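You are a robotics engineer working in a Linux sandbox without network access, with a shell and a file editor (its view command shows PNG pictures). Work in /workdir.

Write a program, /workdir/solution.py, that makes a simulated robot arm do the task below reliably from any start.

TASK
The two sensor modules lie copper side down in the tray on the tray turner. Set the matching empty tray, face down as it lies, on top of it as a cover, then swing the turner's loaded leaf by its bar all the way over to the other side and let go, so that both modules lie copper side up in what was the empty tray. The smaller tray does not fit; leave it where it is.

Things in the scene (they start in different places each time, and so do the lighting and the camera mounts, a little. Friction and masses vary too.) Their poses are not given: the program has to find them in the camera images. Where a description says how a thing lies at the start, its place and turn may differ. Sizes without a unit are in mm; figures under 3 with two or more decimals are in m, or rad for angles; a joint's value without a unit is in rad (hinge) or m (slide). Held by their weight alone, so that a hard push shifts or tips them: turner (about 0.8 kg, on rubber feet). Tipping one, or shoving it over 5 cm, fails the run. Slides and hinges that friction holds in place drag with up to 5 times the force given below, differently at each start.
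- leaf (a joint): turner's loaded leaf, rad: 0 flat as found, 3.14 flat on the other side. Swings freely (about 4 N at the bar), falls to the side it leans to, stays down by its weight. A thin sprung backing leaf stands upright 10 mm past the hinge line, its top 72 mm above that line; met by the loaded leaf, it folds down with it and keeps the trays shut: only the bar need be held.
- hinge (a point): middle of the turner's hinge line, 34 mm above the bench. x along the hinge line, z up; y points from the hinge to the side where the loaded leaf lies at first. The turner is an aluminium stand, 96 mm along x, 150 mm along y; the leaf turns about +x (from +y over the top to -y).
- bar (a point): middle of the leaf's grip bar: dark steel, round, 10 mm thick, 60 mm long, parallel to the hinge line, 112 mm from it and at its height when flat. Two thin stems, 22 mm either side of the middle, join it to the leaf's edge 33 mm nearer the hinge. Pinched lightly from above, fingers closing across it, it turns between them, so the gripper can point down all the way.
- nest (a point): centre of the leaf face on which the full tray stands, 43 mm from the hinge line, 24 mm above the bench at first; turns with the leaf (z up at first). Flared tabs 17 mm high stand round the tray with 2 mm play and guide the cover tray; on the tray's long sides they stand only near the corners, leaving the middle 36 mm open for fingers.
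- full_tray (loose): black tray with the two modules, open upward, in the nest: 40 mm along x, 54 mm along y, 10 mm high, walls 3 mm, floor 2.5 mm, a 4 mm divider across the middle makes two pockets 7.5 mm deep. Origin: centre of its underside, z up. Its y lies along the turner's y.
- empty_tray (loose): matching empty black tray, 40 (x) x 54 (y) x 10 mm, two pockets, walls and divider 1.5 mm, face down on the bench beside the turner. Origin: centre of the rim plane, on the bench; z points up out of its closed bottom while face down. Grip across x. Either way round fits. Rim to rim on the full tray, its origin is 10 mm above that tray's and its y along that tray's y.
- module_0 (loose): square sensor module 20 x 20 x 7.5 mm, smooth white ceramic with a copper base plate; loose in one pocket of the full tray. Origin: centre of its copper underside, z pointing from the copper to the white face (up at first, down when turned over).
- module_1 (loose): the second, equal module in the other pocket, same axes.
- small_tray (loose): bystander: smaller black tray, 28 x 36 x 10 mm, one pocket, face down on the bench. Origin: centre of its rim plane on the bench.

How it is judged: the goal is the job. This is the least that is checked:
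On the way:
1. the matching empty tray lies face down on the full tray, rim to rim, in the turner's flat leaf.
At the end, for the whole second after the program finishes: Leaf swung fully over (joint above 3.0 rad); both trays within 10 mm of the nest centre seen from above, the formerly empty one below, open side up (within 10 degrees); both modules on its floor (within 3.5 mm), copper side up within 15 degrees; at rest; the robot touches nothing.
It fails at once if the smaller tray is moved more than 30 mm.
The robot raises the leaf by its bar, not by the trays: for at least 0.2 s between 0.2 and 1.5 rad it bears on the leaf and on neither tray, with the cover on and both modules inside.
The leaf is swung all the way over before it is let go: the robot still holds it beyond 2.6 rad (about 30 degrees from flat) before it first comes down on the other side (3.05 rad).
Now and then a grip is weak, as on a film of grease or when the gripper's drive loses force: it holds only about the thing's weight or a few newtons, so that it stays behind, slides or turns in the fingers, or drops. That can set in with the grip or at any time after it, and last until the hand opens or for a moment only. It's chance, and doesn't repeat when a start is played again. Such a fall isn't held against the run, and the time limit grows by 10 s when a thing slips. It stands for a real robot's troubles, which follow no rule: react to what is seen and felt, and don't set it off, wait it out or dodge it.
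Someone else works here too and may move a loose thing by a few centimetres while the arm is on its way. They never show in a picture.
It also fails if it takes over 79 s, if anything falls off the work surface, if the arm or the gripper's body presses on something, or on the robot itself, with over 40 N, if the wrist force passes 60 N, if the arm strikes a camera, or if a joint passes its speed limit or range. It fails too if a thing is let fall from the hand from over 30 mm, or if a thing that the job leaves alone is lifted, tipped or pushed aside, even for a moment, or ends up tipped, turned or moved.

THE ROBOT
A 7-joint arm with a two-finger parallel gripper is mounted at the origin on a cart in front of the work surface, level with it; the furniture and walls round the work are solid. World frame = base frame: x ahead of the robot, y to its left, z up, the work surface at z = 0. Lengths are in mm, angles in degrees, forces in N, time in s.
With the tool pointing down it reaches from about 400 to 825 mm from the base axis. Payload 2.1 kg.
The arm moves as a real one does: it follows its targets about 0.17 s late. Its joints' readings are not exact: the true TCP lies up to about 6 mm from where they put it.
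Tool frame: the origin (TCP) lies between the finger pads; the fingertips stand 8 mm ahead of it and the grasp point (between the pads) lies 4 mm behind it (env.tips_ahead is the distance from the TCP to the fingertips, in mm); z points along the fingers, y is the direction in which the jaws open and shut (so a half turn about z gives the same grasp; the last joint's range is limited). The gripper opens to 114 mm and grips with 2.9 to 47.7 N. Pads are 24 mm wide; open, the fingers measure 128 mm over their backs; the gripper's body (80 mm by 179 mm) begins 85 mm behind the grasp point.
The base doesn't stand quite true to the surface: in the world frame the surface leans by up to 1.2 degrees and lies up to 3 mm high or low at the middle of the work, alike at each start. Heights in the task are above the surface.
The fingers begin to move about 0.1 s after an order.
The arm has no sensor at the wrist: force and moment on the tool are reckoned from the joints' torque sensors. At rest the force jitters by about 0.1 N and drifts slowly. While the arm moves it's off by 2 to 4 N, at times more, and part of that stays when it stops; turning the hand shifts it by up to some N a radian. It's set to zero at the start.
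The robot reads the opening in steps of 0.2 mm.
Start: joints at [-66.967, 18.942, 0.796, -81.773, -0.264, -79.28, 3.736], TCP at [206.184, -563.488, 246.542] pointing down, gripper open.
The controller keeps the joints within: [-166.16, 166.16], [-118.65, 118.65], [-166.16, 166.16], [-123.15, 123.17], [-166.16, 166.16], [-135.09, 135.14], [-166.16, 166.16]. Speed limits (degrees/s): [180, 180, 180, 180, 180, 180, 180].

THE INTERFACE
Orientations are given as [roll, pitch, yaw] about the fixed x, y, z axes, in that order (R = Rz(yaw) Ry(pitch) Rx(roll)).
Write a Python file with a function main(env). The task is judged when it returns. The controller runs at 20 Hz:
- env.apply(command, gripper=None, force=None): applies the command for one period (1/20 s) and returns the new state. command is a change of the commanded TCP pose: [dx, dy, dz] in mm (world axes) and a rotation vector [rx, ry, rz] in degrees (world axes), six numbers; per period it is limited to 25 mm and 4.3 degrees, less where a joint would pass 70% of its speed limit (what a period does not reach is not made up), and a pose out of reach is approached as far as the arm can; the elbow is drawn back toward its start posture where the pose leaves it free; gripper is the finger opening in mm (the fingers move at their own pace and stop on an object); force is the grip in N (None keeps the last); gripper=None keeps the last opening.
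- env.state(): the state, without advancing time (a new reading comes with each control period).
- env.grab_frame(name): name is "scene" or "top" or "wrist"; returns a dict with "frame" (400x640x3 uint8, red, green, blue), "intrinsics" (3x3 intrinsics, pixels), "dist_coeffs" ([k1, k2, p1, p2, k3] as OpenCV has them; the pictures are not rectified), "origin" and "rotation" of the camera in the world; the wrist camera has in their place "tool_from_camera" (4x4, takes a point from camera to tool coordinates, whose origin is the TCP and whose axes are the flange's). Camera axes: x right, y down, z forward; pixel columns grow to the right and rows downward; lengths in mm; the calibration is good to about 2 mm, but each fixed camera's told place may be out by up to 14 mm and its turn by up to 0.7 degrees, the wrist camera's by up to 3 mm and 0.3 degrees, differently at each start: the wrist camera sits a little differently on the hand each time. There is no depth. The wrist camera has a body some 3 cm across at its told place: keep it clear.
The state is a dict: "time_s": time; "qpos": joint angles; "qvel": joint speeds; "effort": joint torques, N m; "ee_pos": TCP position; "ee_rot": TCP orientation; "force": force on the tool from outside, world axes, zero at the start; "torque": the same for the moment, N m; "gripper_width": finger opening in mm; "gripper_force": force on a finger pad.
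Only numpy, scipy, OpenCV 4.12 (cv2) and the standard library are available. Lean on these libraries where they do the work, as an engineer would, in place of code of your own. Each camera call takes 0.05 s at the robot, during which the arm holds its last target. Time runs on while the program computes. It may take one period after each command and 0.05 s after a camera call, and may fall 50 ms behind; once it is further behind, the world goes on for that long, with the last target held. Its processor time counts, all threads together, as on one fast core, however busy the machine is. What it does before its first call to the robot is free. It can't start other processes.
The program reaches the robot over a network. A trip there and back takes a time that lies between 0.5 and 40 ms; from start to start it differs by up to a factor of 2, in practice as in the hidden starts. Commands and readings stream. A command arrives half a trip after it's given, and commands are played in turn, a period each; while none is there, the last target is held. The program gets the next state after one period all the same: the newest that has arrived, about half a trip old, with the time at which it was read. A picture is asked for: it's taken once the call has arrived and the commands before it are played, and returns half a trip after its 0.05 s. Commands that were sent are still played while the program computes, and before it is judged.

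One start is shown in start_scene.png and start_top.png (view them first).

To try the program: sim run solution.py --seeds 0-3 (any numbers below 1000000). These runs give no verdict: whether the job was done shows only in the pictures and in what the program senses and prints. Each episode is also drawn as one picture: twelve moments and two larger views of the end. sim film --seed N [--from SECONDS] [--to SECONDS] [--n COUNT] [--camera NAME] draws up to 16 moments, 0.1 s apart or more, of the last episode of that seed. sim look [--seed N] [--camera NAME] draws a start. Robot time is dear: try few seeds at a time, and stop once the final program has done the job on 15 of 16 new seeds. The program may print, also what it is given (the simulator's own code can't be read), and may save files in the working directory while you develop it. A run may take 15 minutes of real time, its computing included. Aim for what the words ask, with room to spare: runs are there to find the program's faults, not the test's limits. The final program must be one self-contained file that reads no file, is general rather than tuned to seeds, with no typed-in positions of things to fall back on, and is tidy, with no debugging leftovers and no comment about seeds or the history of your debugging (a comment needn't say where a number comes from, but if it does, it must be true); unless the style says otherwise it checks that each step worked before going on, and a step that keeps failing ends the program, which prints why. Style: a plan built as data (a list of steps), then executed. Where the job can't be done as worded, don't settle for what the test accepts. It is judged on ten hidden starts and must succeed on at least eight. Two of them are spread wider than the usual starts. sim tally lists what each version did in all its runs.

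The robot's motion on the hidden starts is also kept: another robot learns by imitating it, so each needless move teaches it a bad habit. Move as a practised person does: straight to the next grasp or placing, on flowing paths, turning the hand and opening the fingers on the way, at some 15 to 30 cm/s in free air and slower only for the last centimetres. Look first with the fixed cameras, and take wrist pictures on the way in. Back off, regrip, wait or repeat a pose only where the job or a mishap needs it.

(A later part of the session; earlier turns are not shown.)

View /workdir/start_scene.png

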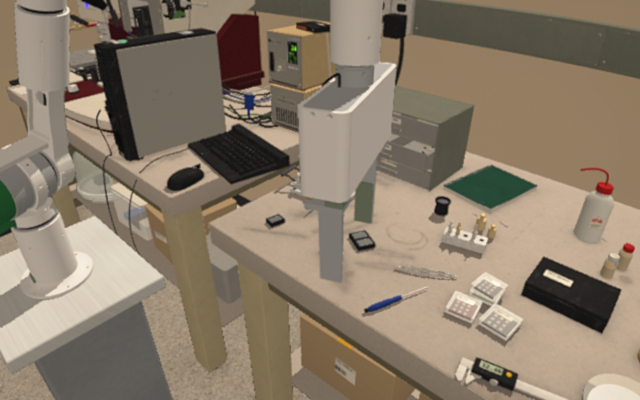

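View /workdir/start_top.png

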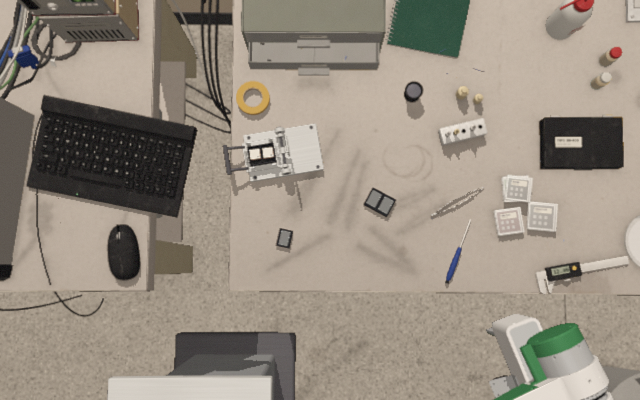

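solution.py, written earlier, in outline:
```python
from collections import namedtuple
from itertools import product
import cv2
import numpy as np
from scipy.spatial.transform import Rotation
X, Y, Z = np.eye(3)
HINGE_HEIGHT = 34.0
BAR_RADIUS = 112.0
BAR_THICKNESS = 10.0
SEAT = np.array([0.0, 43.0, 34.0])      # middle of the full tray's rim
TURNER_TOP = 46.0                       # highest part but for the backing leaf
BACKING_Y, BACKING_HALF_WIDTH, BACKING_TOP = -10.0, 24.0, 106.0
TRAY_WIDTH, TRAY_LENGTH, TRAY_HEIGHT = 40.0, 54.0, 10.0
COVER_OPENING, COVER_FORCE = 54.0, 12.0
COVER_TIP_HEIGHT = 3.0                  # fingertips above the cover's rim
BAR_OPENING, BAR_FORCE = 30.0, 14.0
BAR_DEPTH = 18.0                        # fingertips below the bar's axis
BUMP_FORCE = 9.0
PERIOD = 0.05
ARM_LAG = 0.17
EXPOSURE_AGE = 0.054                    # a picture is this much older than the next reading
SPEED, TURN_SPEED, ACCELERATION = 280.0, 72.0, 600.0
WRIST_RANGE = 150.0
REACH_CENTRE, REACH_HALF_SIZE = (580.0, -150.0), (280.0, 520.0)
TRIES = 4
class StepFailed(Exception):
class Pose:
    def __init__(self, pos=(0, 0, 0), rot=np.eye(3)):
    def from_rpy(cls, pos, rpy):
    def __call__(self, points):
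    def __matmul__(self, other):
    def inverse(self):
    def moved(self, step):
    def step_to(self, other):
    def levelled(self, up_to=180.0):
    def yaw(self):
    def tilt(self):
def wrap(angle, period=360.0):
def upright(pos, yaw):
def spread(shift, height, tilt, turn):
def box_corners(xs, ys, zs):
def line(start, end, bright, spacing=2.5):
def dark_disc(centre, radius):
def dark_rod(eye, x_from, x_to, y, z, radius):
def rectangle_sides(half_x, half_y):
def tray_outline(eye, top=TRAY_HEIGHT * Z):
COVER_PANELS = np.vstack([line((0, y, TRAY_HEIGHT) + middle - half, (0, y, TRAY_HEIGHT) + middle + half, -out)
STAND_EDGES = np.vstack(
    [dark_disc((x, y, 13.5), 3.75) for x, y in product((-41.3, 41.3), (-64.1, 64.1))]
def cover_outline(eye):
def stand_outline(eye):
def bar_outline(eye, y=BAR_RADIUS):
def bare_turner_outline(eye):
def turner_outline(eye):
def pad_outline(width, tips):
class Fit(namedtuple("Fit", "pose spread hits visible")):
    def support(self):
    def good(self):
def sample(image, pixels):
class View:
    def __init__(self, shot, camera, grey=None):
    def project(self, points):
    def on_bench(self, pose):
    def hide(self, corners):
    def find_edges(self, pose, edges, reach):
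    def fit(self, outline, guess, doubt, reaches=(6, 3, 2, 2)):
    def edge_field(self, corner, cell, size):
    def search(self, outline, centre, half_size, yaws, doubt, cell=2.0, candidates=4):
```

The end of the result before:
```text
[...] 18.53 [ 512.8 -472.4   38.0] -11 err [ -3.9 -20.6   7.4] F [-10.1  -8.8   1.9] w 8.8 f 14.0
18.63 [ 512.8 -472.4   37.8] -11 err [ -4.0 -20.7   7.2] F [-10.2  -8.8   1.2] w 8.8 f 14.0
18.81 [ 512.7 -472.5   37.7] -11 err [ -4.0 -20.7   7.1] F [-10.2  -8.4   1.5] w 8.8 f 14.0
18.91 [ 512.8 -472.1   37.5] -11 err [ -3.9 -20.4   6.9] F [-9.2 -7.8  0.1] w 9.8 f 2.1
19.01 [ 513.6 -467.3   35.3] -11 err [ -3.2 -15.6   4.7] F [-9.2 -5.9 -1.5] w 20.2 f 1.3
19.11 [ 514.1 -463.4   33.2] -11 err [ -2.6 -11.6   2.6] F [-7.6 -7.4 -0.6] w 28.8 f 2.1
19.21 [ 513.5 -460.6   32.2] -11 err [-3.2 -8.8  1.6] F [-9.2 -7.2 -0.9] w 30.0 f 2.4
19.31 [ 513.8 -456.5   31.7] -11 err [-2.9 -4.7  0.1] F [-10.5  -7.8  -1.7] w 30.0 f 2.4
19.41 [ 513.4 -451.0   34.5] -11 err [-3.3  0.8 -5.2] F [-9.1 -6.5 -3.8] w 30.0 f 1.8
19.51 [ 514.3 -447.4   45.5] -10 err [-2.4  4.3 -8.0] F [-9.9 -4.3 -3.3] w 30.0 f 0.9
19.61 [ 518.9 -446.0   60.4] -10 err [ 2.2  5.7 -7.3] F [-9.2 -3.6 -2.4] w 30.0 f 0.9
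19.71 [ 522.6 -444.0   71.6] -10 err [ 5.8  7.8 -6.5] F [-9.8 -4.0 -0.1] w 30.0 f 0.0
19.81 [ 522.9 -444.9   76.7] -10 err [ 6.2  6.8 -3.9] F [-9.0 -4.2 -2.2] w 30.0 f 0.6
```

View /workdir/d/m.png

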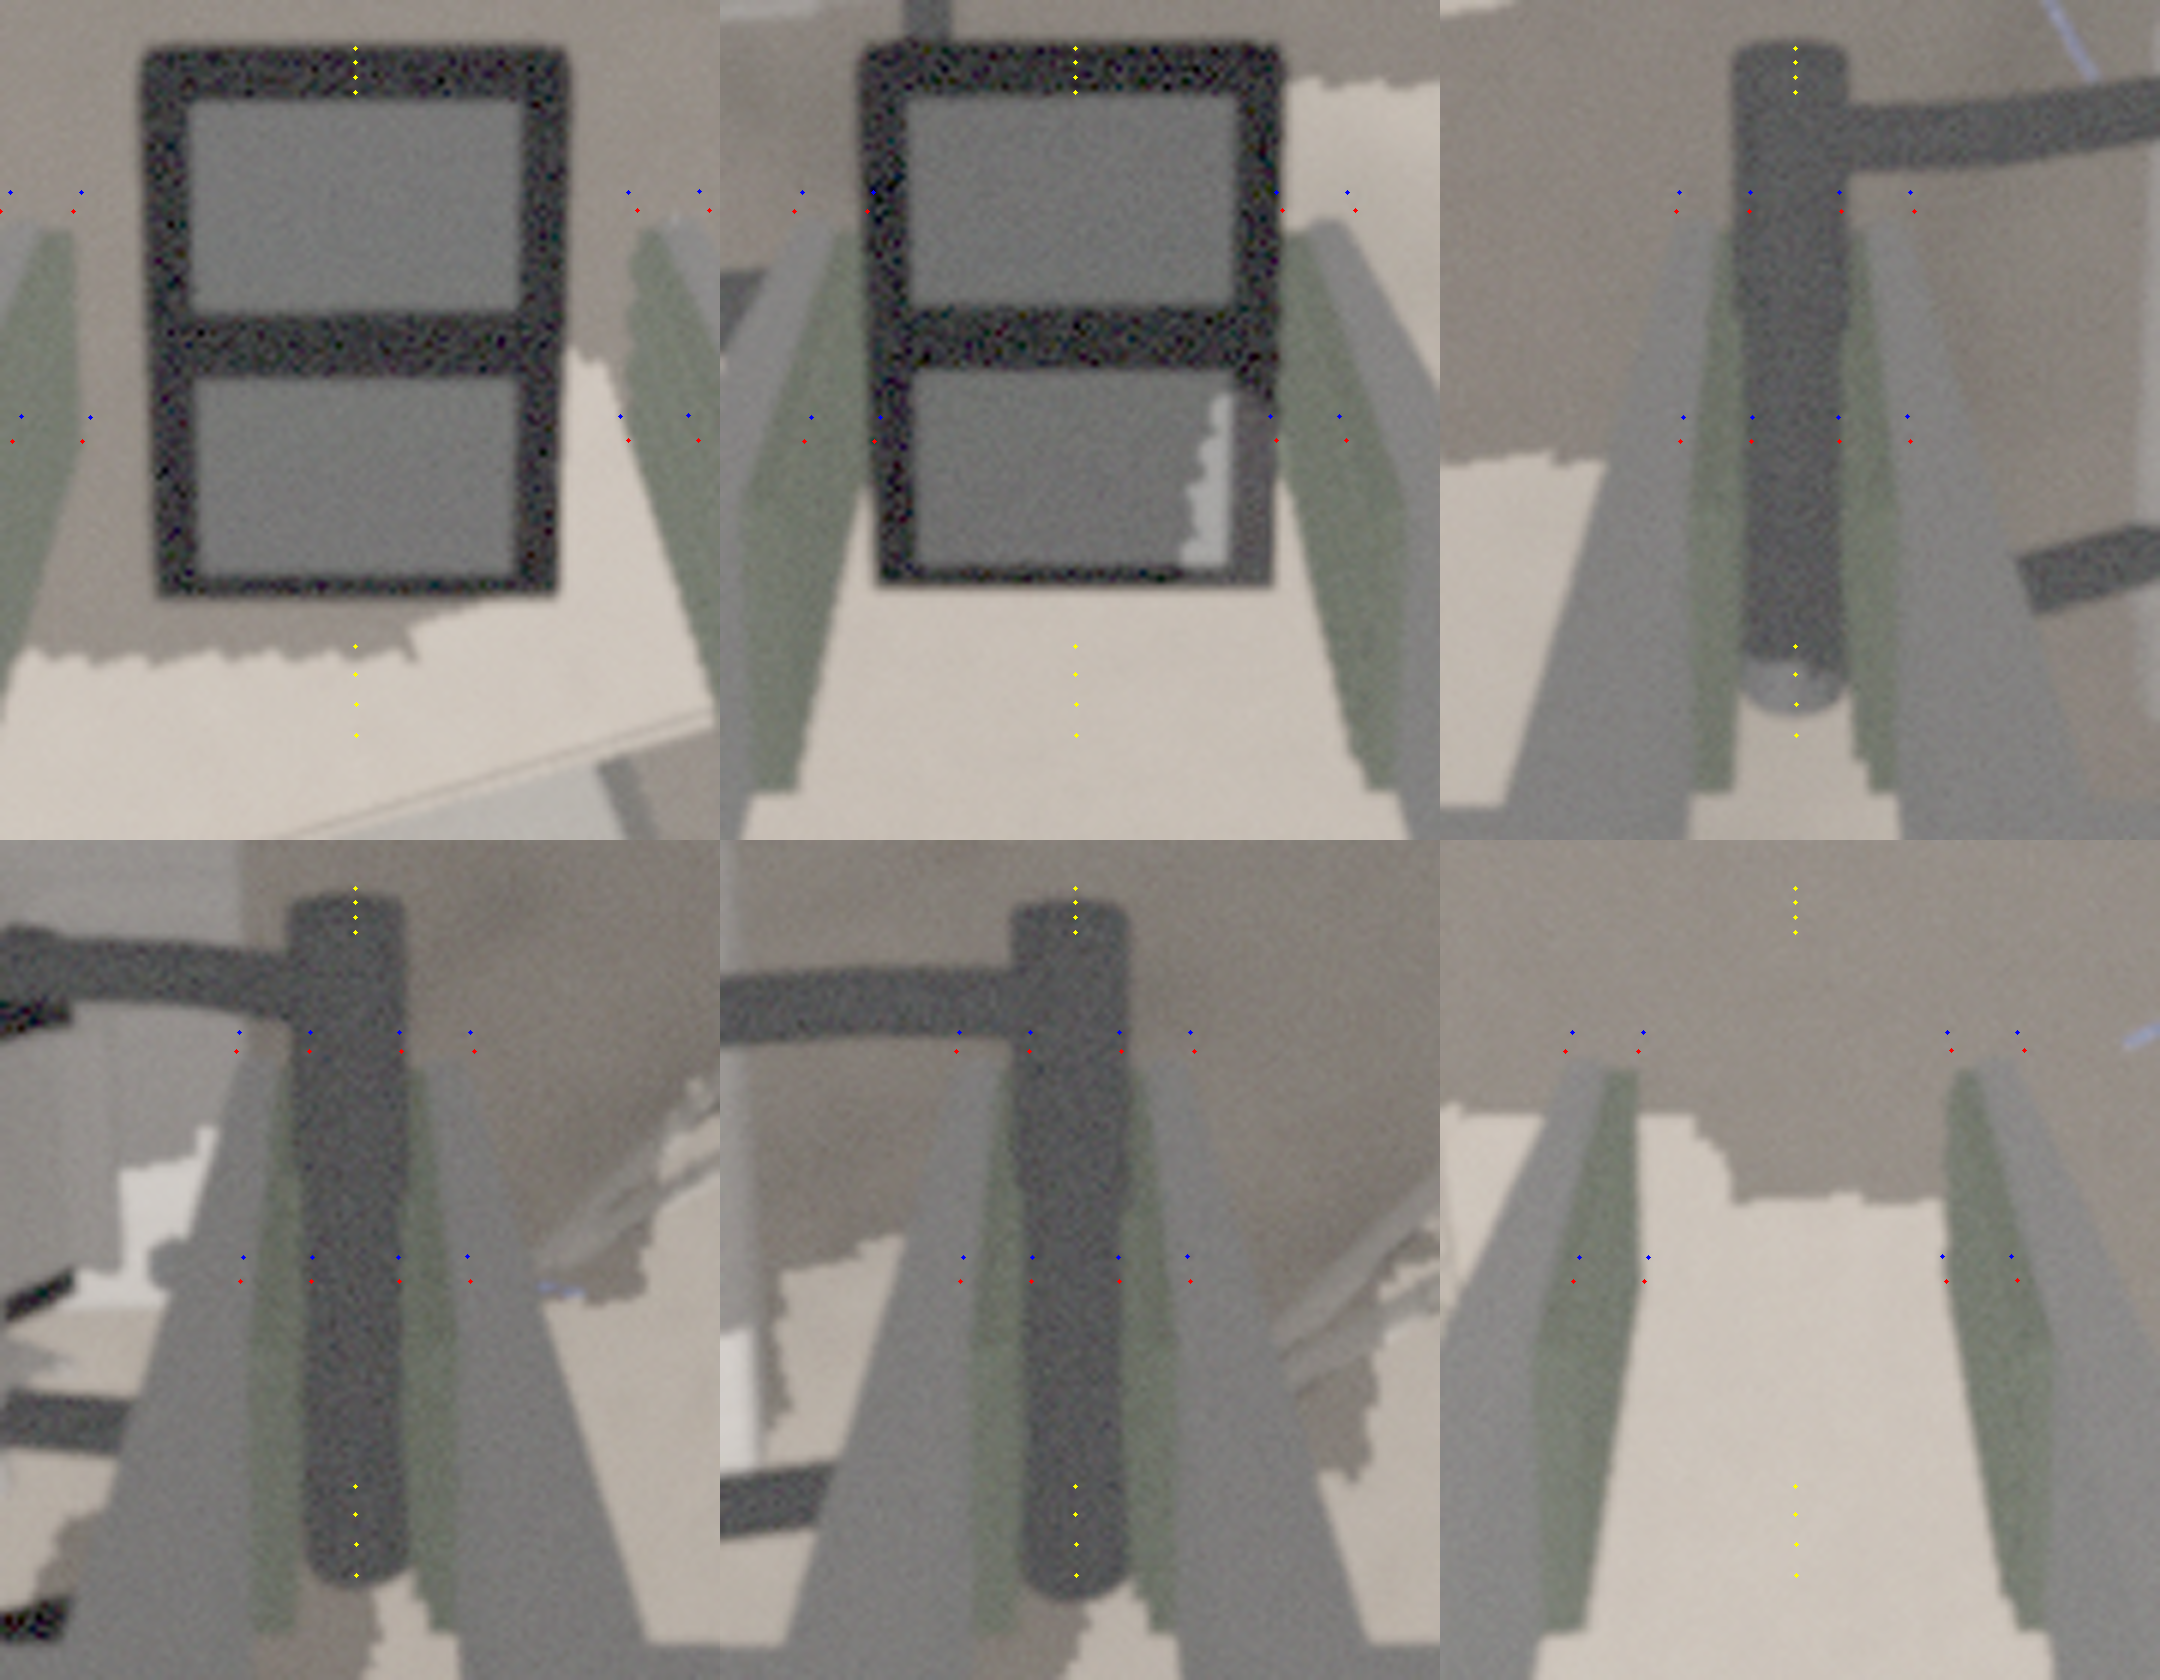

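```bash
cd /workdir; python3 - <<'E'
import pickle,numpy as np
np.set_printoptions(precision=1,suppress=True,linewidth=200,floatmode='fixed')
r=pickle.load(open('d/r_150498.pkl','rb'))
for s in r['states'][::2]:
    if s['time_s']>14.6: print('%.2f'%s['time_s'],s['ee_pos'],(s['ee_rot']-[180,0,0]+180)%360-180,s['qpos'],s['cmd'][:3],s['trim'],s['torque'].round(2)*10)
E
sim film --seed 0 --from 15.5 --to 19.9 --n 12 --camera top
```

```text
14.69 [ 553.6 -230.7   19.0] [ -0.0  -0.0 -10.2] [-25.3  29.0   8.1 -98.6  -5.0 -52.7  -4.9] [0.0 0.0 0.0] [ 1.5  2.5 -3.2] [-5.1 14.5  3.1]
14.79 [ 553.8 -231.7   19.3] [ -0.1  -0.1 -10.2] [-25.1  29.0   7.8 -98.5  -4.8 -52.7  -5.1] [0.0 0.0 0.0] [ 1.5  2.5 -3.2] [-5.9 14.6  3.1]
14.89 [ 553.8 -231.7   19.3] [ -0.0  -0.1 -10.3] [-24.8  29.1   7.5 -98.4  -4.6 -52.7  -5.2] [-0.0 -0.0  0.0] [ 1.5  2.5 -3.2] [-5.3 15.5  3.1]
15.07 [ 553.8 -231.7   19.4] [ -0.0  -0.1 -10.3] [-24.5  29.2   7.1 -98.3  -4.4 -52.7  -5.4] [-0.0 -0.0  0.4] [ 1.5  2.5 -3.2] [-4.8 17.0  3.3]
15.18 [ 553.8 -231.7   19.4] [ -0.0  -0.1 -10.3] [-24.4  29.2   6.9 -98.3  -4.2 -52.8  -5.5] [-0.0 -0.0  0.9] [ 1.5  2.5 -3.2] [-4.4 17.5  3.5]
15.28 [ 554.2 -231.7   20.1] [ -0.0  -0.1 -10.3] [-24.2  29.2   6.7 -98.2  -4.1 -52.8  -5.6] [-0.0 -0.1  1.5] [ 1.5  2.5 -3.2] [-4.8 17.6  3.1]
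15.38 [ 554.2 -231.7   21.1] [  0.0  -0.0 -10.3] [-24.1  29.2   6.5 -98.0  -3.9 -53.0  -5.7] [-0.0 -0.2  2.2] [ 1.5  2.5 -3.2] [-5.3 17.5  3.2]
15.47 [ 554.2 -231.8   23.1] [  0.0   0.0 -10.3] [-23.9  29.1   6.2 -97.8  -3.7 -53.3  -5.9] [-0.1 -0.4  3.0] [ 1.5  2.5 -3.2] [-5.1 18.4  3.5]
15.57 [ 554.2 -232.1   27.9] [  0.0   0.0 -10.3] [-23.7  28.8   6.0 -97.6  -3.6 -53.8  -6.1] [-0.1 -0.7  3.8] [ 1.5  2.5 -3.2] [-6.1 16.6  2.8]
15.68 [ 554.5 -232.9   34.7] [ -0.0  -0.1 -10.5] [-23.6  28.3   5.8 -97.3  -3.4 -54.5  -6.1] [-0.2 -1.2  4.5] [ 1.5  2.5 -3.2] [-3.4 16.1  3.1]
15.78 [ 554.7 -234.4   42.9] [ -0.0  -0.1 -10.6] [-23.6  27.8   5.6 -96.8  -3.2 -55.4  -6.3] [-0.7 -3.7  9.5] [ 1.5  2.5 -3.2] [-3.5 17.8  3.5]
15.96 [ 554.4 -239.9   60.8] [ -0.1  -0.3 -10.4] [-23.8  26.8   5.2 -95.8  -2.9 -57.3  -7.2] [-0.6 -3.5  5.8] [ 1.5  2.5 -3.2] [-5.2 16.4  2.7]
16.06 [ 553.6 -244.0   71.0] [ -0.0  -0.2 -10.3] [-24.1  26.3   5.1 -95.0  -2.7 -58.6  -7.9] [-0.8 -4.5  5.7] [ 1.5  2.5 -3.2] [-4.8 17.0  2.8]
16.16 [ 552.5 -251.0   82.7] [ -0.0  -0.2 -10.2] [-24.7  25.8   4.9 -94.1  -2.5 -60.0  -8.8] [-1.0 -5.5  5.2] [ 1.5  2.5 -3.2] [-4.9 16.9  2.7]
16.26 [ 550.9 -259.8   93.9] [  0.0  -0.2 -10.2] [-25.3  25.4   4.7 -93.0  -2.2 -61.4  -9.8] [-1.1 -6.3  4.5] [ 1.5  2.5 -3.2] [-3.5 17.9  3.0]
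16.43 [ 547.5 -280.0  111.4] [  0.0  -0.2 -10.1] [-26.9  25.1   4.3 -90.9  -2.0 -63.8 -12.0] [ -2.2 -12.2   5.1] [ 1.5  2.5 -3.2] [-1.7 15.5  2.5]
16.53 [ 545.3 -292.1  118.9] [ -0.0  -0.3 -10.1] [-27.8  25.1   4.1 -89.9  -1.9 -64.8 -13.2] [-1.3 -7.5  1.8] [ 1.5  2.5 -3.2] [-3.3 15.4  2.8]
16.63 [ 543.2 -306.2  126.2] [  0.0  -0.4 -10.0] [-28.9  25.3   3.9 -88.7  -1.7 -65.7 -14.7] [-1.4 -7.7  0.7] [ 1.5  2.5 -3.2] [ 0.9 16.4  4.0]
16.82 [ 538.1 -335.8  130.8] [-0.0 -0.4 -9.8] [-31.2  26.3   3.5 -86.5  -1.6 -66.9 -17.7] [ -2.5 -14.3  -2.0] [ 1.5  2.5 -3.2] [-1.0 13.9  3.6]
16.92 [ 534.4 -350.5  130.3] [ -0.1  -0.3 -10.0] [-32.3  27.0   3.3 -85.6  -1.6 -67.2 -18.8] [-1.3 -7.4 -2.4] [ 1.5  2.5 -3.2] [-3.6 15.5  3.1]
17.02 [ 531.4 -367.0  130.0] [ -0.1  -0.3 -10.1] [-33.5  27.7   3.1 -84.5  -1.6 -67.5 -20.1] [-1.2 -7.0 -3.4] [ 1.5  2.5 -3.2] [ 3.3 21.0  4.1]
17.20 [ 524.8 -403.1  124.3] [ -1.0  -0.6 -10.3] [-35.8  29.5   2.6 -82.7  -2.1 -67.0 -22.4] [ -1.9 -11.0  -8.9] [ 1.5  2.5 -3.2] [-1.6 19.9  3.8]
17.30 [ 521.9 -418.7  117.6] [ -1.3  -0.7 -10.5] [-36.7  30.4   2.4 -82.1  -2.3 -66.3 -23.3] [-0.8 -4.7 -5.3] [ 1.5  2.5 -3.2] [-7.0 17.8  3.7]
17.40 [ 519.6 -433.4  108.9] [ -1.6  -0.9 -10.6] [-37.7  31.5   2.2 -81.6  -2.4 -65.4 -24.3] [-0.7 -3.7 -5.4] [ 1.5  2.5 -3.2] [-10.3  19.7   3.7]
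17.50 [ 517.5 -446.1   98.6] [ -1.8  -1.1 -10.6] [-38.5  32.6   2.1 -81.3  -2.5 -64.3 -25.0] [-0.5 -2.8 -5.2] [ 1.5  2.5 -3.2] [-15.3  17.6   3.4]
17.60 [ 515.9 -455.8   88.4] [ -2.0  -1.2 -10.7] [-39.1  33.6   2.0 -81.2  -2.6 -63.4 -25.6] [-0.6 -3.3 -8.4] [ 1.5  2.5 -3.2] [-15.8  17.9   3.9]
17.78 [ 513.0 -466.4   70.3] [ -2.0  -1.1 -10.8] [-39.9  35.1   1.9 -81.1  -2.7 -61.9 -26.3] [-0.2 -0.9 -3.5] [ 1.5  2.5 -3.2] [-13.1  18.5   3.3]
17.88 [ 512.8 -469.6   62.1] [ -2.0  -1.1 -10.8] [-40.1  35.8   1.9 -81.2  -2.7 -61.2 -26.5] [-0.1 -0.5 -2.7] [ 1.5  2.5 -3.2] [-15.3  18.5   3.0]
17.98 [ 512.7 -471.2   54.4] [ -1.9  -1.1 -10.8] [-40.2  36.3   1.9 -81.3  -2.7 -60.5 -26.6] [-0.1 -0.3 -2.0] [ 1.5  2.5 -3.2] [-14.8  17.4   2.9]
18.08 [ 512.6 -471.9   48.2] [ -1.9  -1.0 -10.8] [-40.3  36.8   1.9 -81.5  -2.6 -60.0 -26.7] [-0.0 -0.2 -1.3] [ 1.5  2.5 -3.2] [-12.1  16.7   3.0]
18.18 [ 512.6 -472.2   43.8] [ -1.8  -1.0 -10.8] [-40.3  37.1   1.9 -81.6  -2.6 -59.6 -26.8] [-0.0 -0.1 -0.7] [ 1.5  2.5 -3.2] [-13.1  18.1   3.0]
18.28 [ 512.7 -472.3   40.9] [ -1.8  -1.0 -10.7] [-40.3  37.3   1.9 -81.7  -2.6 -59.4 -26.8] [-0.0 -0.0 -0.3] [ 1.5  2.5 -3.2] [-14.1  17.5   2.7]
18.38 [ 512.7 -472.4   39.1] [ -1.8  -1.0 -10.7] [-40.3  37.4   1.9 -81.7  -2.6 -59.2 -26.8] [-0.0 -0.0 -0.1] [ 1.5  2.5 -3.2] [-14.7  17.8   2.6]
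18.48 [ 512.8 -472.4   38.2] [ -1.8  -1.0 -10.7] [-40.3  37.4   1.9 -81.7  -2.6 -59.1 -26.8] [-0.0 -0.0 -0.0] [ 1.5  2.5 -3.2] [-14.4  17.2   2.5]
18.58 [ 512.8 -472.4   37.8] [ -1.8  -1.0 -10.7] [-40.3  37.5   1.9 -81.7  -2.6 -59.1 -26.8] [0.0 0.0 0.0] [ 1.5  2.5 -3.2] [-14.5  17.3   2.6]
18.68 [ 512.8 -472.4   37.7] [ -1.8  -1.0 -10.7] [-40.3  37.5   1.9 -81.7  -2.6 -59.1 -26.8] [0.0 0.0 0.0] [ 1.5  2.5 -3.2] [-14.1  17.8   2.7]
18.86 [ 512.8 -472.4   37.7] [ -1.8  -1.0 -10.7] [-40.3  37.5   1.9 -81.7  -2.6 -59.1 -26.8] [0.0 0.0 0.0] [ 1.5  2.5 -3.2] [-14.0  17.6   2.7]
18.96 [ 513.1 -470.1   36.6] [ -1.5  -1.0 -10.8] [-40.3  37.5   1.9 -81.8  -2.4 -59.1 -26.8] [0.0 0.0 0.0] [ 1.5  2.5 -3.2] [-12.2  14.6   2.1]
19.06 [ 514.0 -464.5   34.0] [ -1.0  -0.8 -10.6] [-40.2  37.6   2.2 -82.0  -2.2 -59.3 -26.8] [0.0 0.0 0.0] [ 1.5  2.5 -3.2] [-13.8  14.5   2.2]
19.16 [ 513.9 -462.4   32.8] [ -0.9  -0.6 -10.6] [-40.1  37.6   2.2 -82.2  -2.1 -59.3 -26.7] [0.3 0.3 1.4] [ 1.8  2.8 -3.4] [-14.7  15.1   2.7]
19.26 [ 513.5 -458.6   31.8] [ -0.5  -0.3 -10.8] [-40.0  37.6   2.3 -82.3  -2.0 -59.6 -26.4] [0.2 0.2 5.8] [ 2.3  3.3 -3.8] [-13.7  15.9   2.7]
19.36 [ 513.8 -454.0   32.1] [ -0.2  -0.0 -10.8] [-39.9  37.5   2.4 -82.3  -1.9 -60.1 -26.3] [0.1 0.1 7.1] [ 2.5  3.5 -3.8] [-17.2  18.0   3.1]
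19.46 [ 513.7 -448.7   39.0] [  0.2   0.3 -10.5] [-39.8  37.0   2.6 -82.1  -1.7 -61.3 -26.4] [ 0.0 -0.0  6.9] [ 2.6  3.5 -3.7] [-11.3  16.2   3.1]
19.56 [ 516.0 -446.4   53.0] [  0.4   0.3 -10.0] [-39.7  36.2   2.7 -81.5  -1.6 -62.7 -26.7] [ 0.0 -0.1  3.4] [ 2.7  3.4 -3.6] [-6.5 15.4  3.1]
19.66 [ 520.8 -445.4   66.7] [ 0.3 -0.2 -9.6] [-39.6  35.5   3.0 -80.8  -1.5 -63.8 -26.8] [-0.1 -0.1  0.2] [ 2.6  3.3 -3.4] [-6.0 18.3  4.1]
19.76 [ 522.9 -444.6   74.9] [  0.4  -0.5 -10.0] [-39.5  35.0   3.0 -80.3  -1.4 -64.4 -26.4] [-0.3 -0.3  0.3] [ 2.1  2.8 -2.9] [-7.2 16.0  3.5]
19.86 [ 522.9 -444.6   77.7] [  0.4  -0.5 -10.1] [-39.6  34.9   3.0 -80.2  -1.2 -64.7 -26.4] [-0.3 -0.3  0.3] [ 1.5  2.2 -2.3] [-6.1 15.1  3.4]
picture: /workdir/pics/part_1_0.png
```

View /workdir/pics/part_1_0.png

```bash
cd /workdir; sim film --seed 0 --from 16.2 --to 17.7 --n 9 --camera scene; cat > t7.py <<'E'
from solution import *
import pickle,sys
np.set_printoptions(precision=1,suppress=True,linewidth=200,floatmode='fixed')
r=pickle.load(open(f'd/r_{sys.argv[1]}.pkl','rb'))
q=[f for f in r['fits'] if f['name']=='bare_turner_outline' and f['sup']>.6][-1];P=Pose(q['pos'],q['rot'])
for i in range(q['pic'],len(r['pics'])):
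    n,f,s=r['pics'][i]
    if n!='wrist': continue
    a=[x for x in r['states'] if x['time_s']<s['time_s']][-1];u=1-.054/(s['time_s']-a['time_s']);A=tool_pose(a);t=A.moved(u*A.step_to(tool_pose(s)))
    T=np.array(f['tool_from_camera']);v=View(f,t@Pose(r['pad']).inverse()@Pose(T[:3,3],T[:3,:3]))
    g=v.search(stand_outline,P.pos,30,P.yaw+np.arange(-6,7,3.),spread(10,5,4,4))
    print(i,'%.2f'%s['time_s'],g.pose.pos,Rotation.from_matrix(g.pose.rot).as_euler('xyz',degrees=True),'%.2f'%g.support,g.visible)
E
python3 t7.py 150498
```

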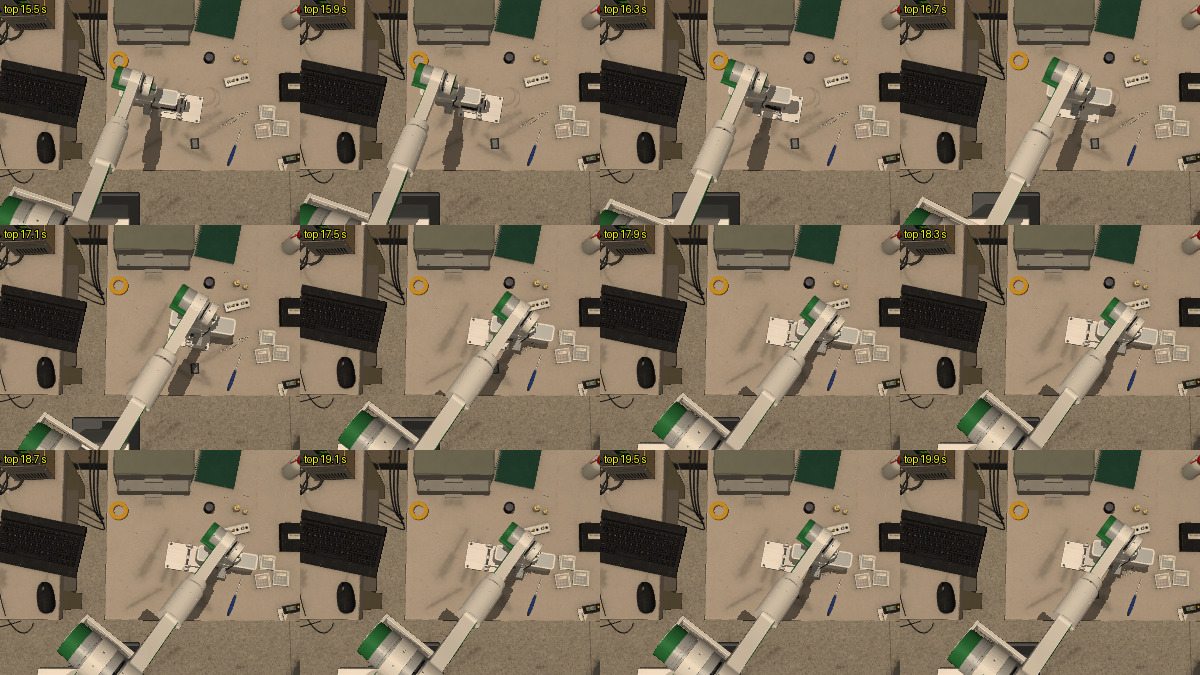

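```text
picture: /workdir/pics/part_2_0.png
9 13.49 [ 536.0 -342.0   -4.4] [  0.1   0.5 -10.0] 0.82 139
10 14.97 [ 536.4 -341.8   -3.8] [  0.2   0.5 -10.0] 0.81 139
11 15.86 [ 536.6 -342.0   -3.4] [  0.2   0.5 -10.4] 0.73 139
12 16.38 [ 537.3 -340.3   -5.5] [  0.2   0.6 -10.7] 0.73 139
13 16.77 [ 538.5 -337.5   -3.6] [ 1.1 -0.2 -9.7] 0.78 139
14 17.15 [ 530.5 -374.1   -4.4] [ 1.0  0.1 -9.5] 0.73 139
15 17.68 [ 531.1 -372.1   -5.2] [ 1.5  0.1 -9.8] 0.61 139
16 18.76 [ 533.9 -363.4   -4.3] [  1.6   0.5 -10.3] 0.58 139
17 19.94 [ 535.3 -351.5   -4.1] [  1.5   0.1 -11.5] 0.58 139
```

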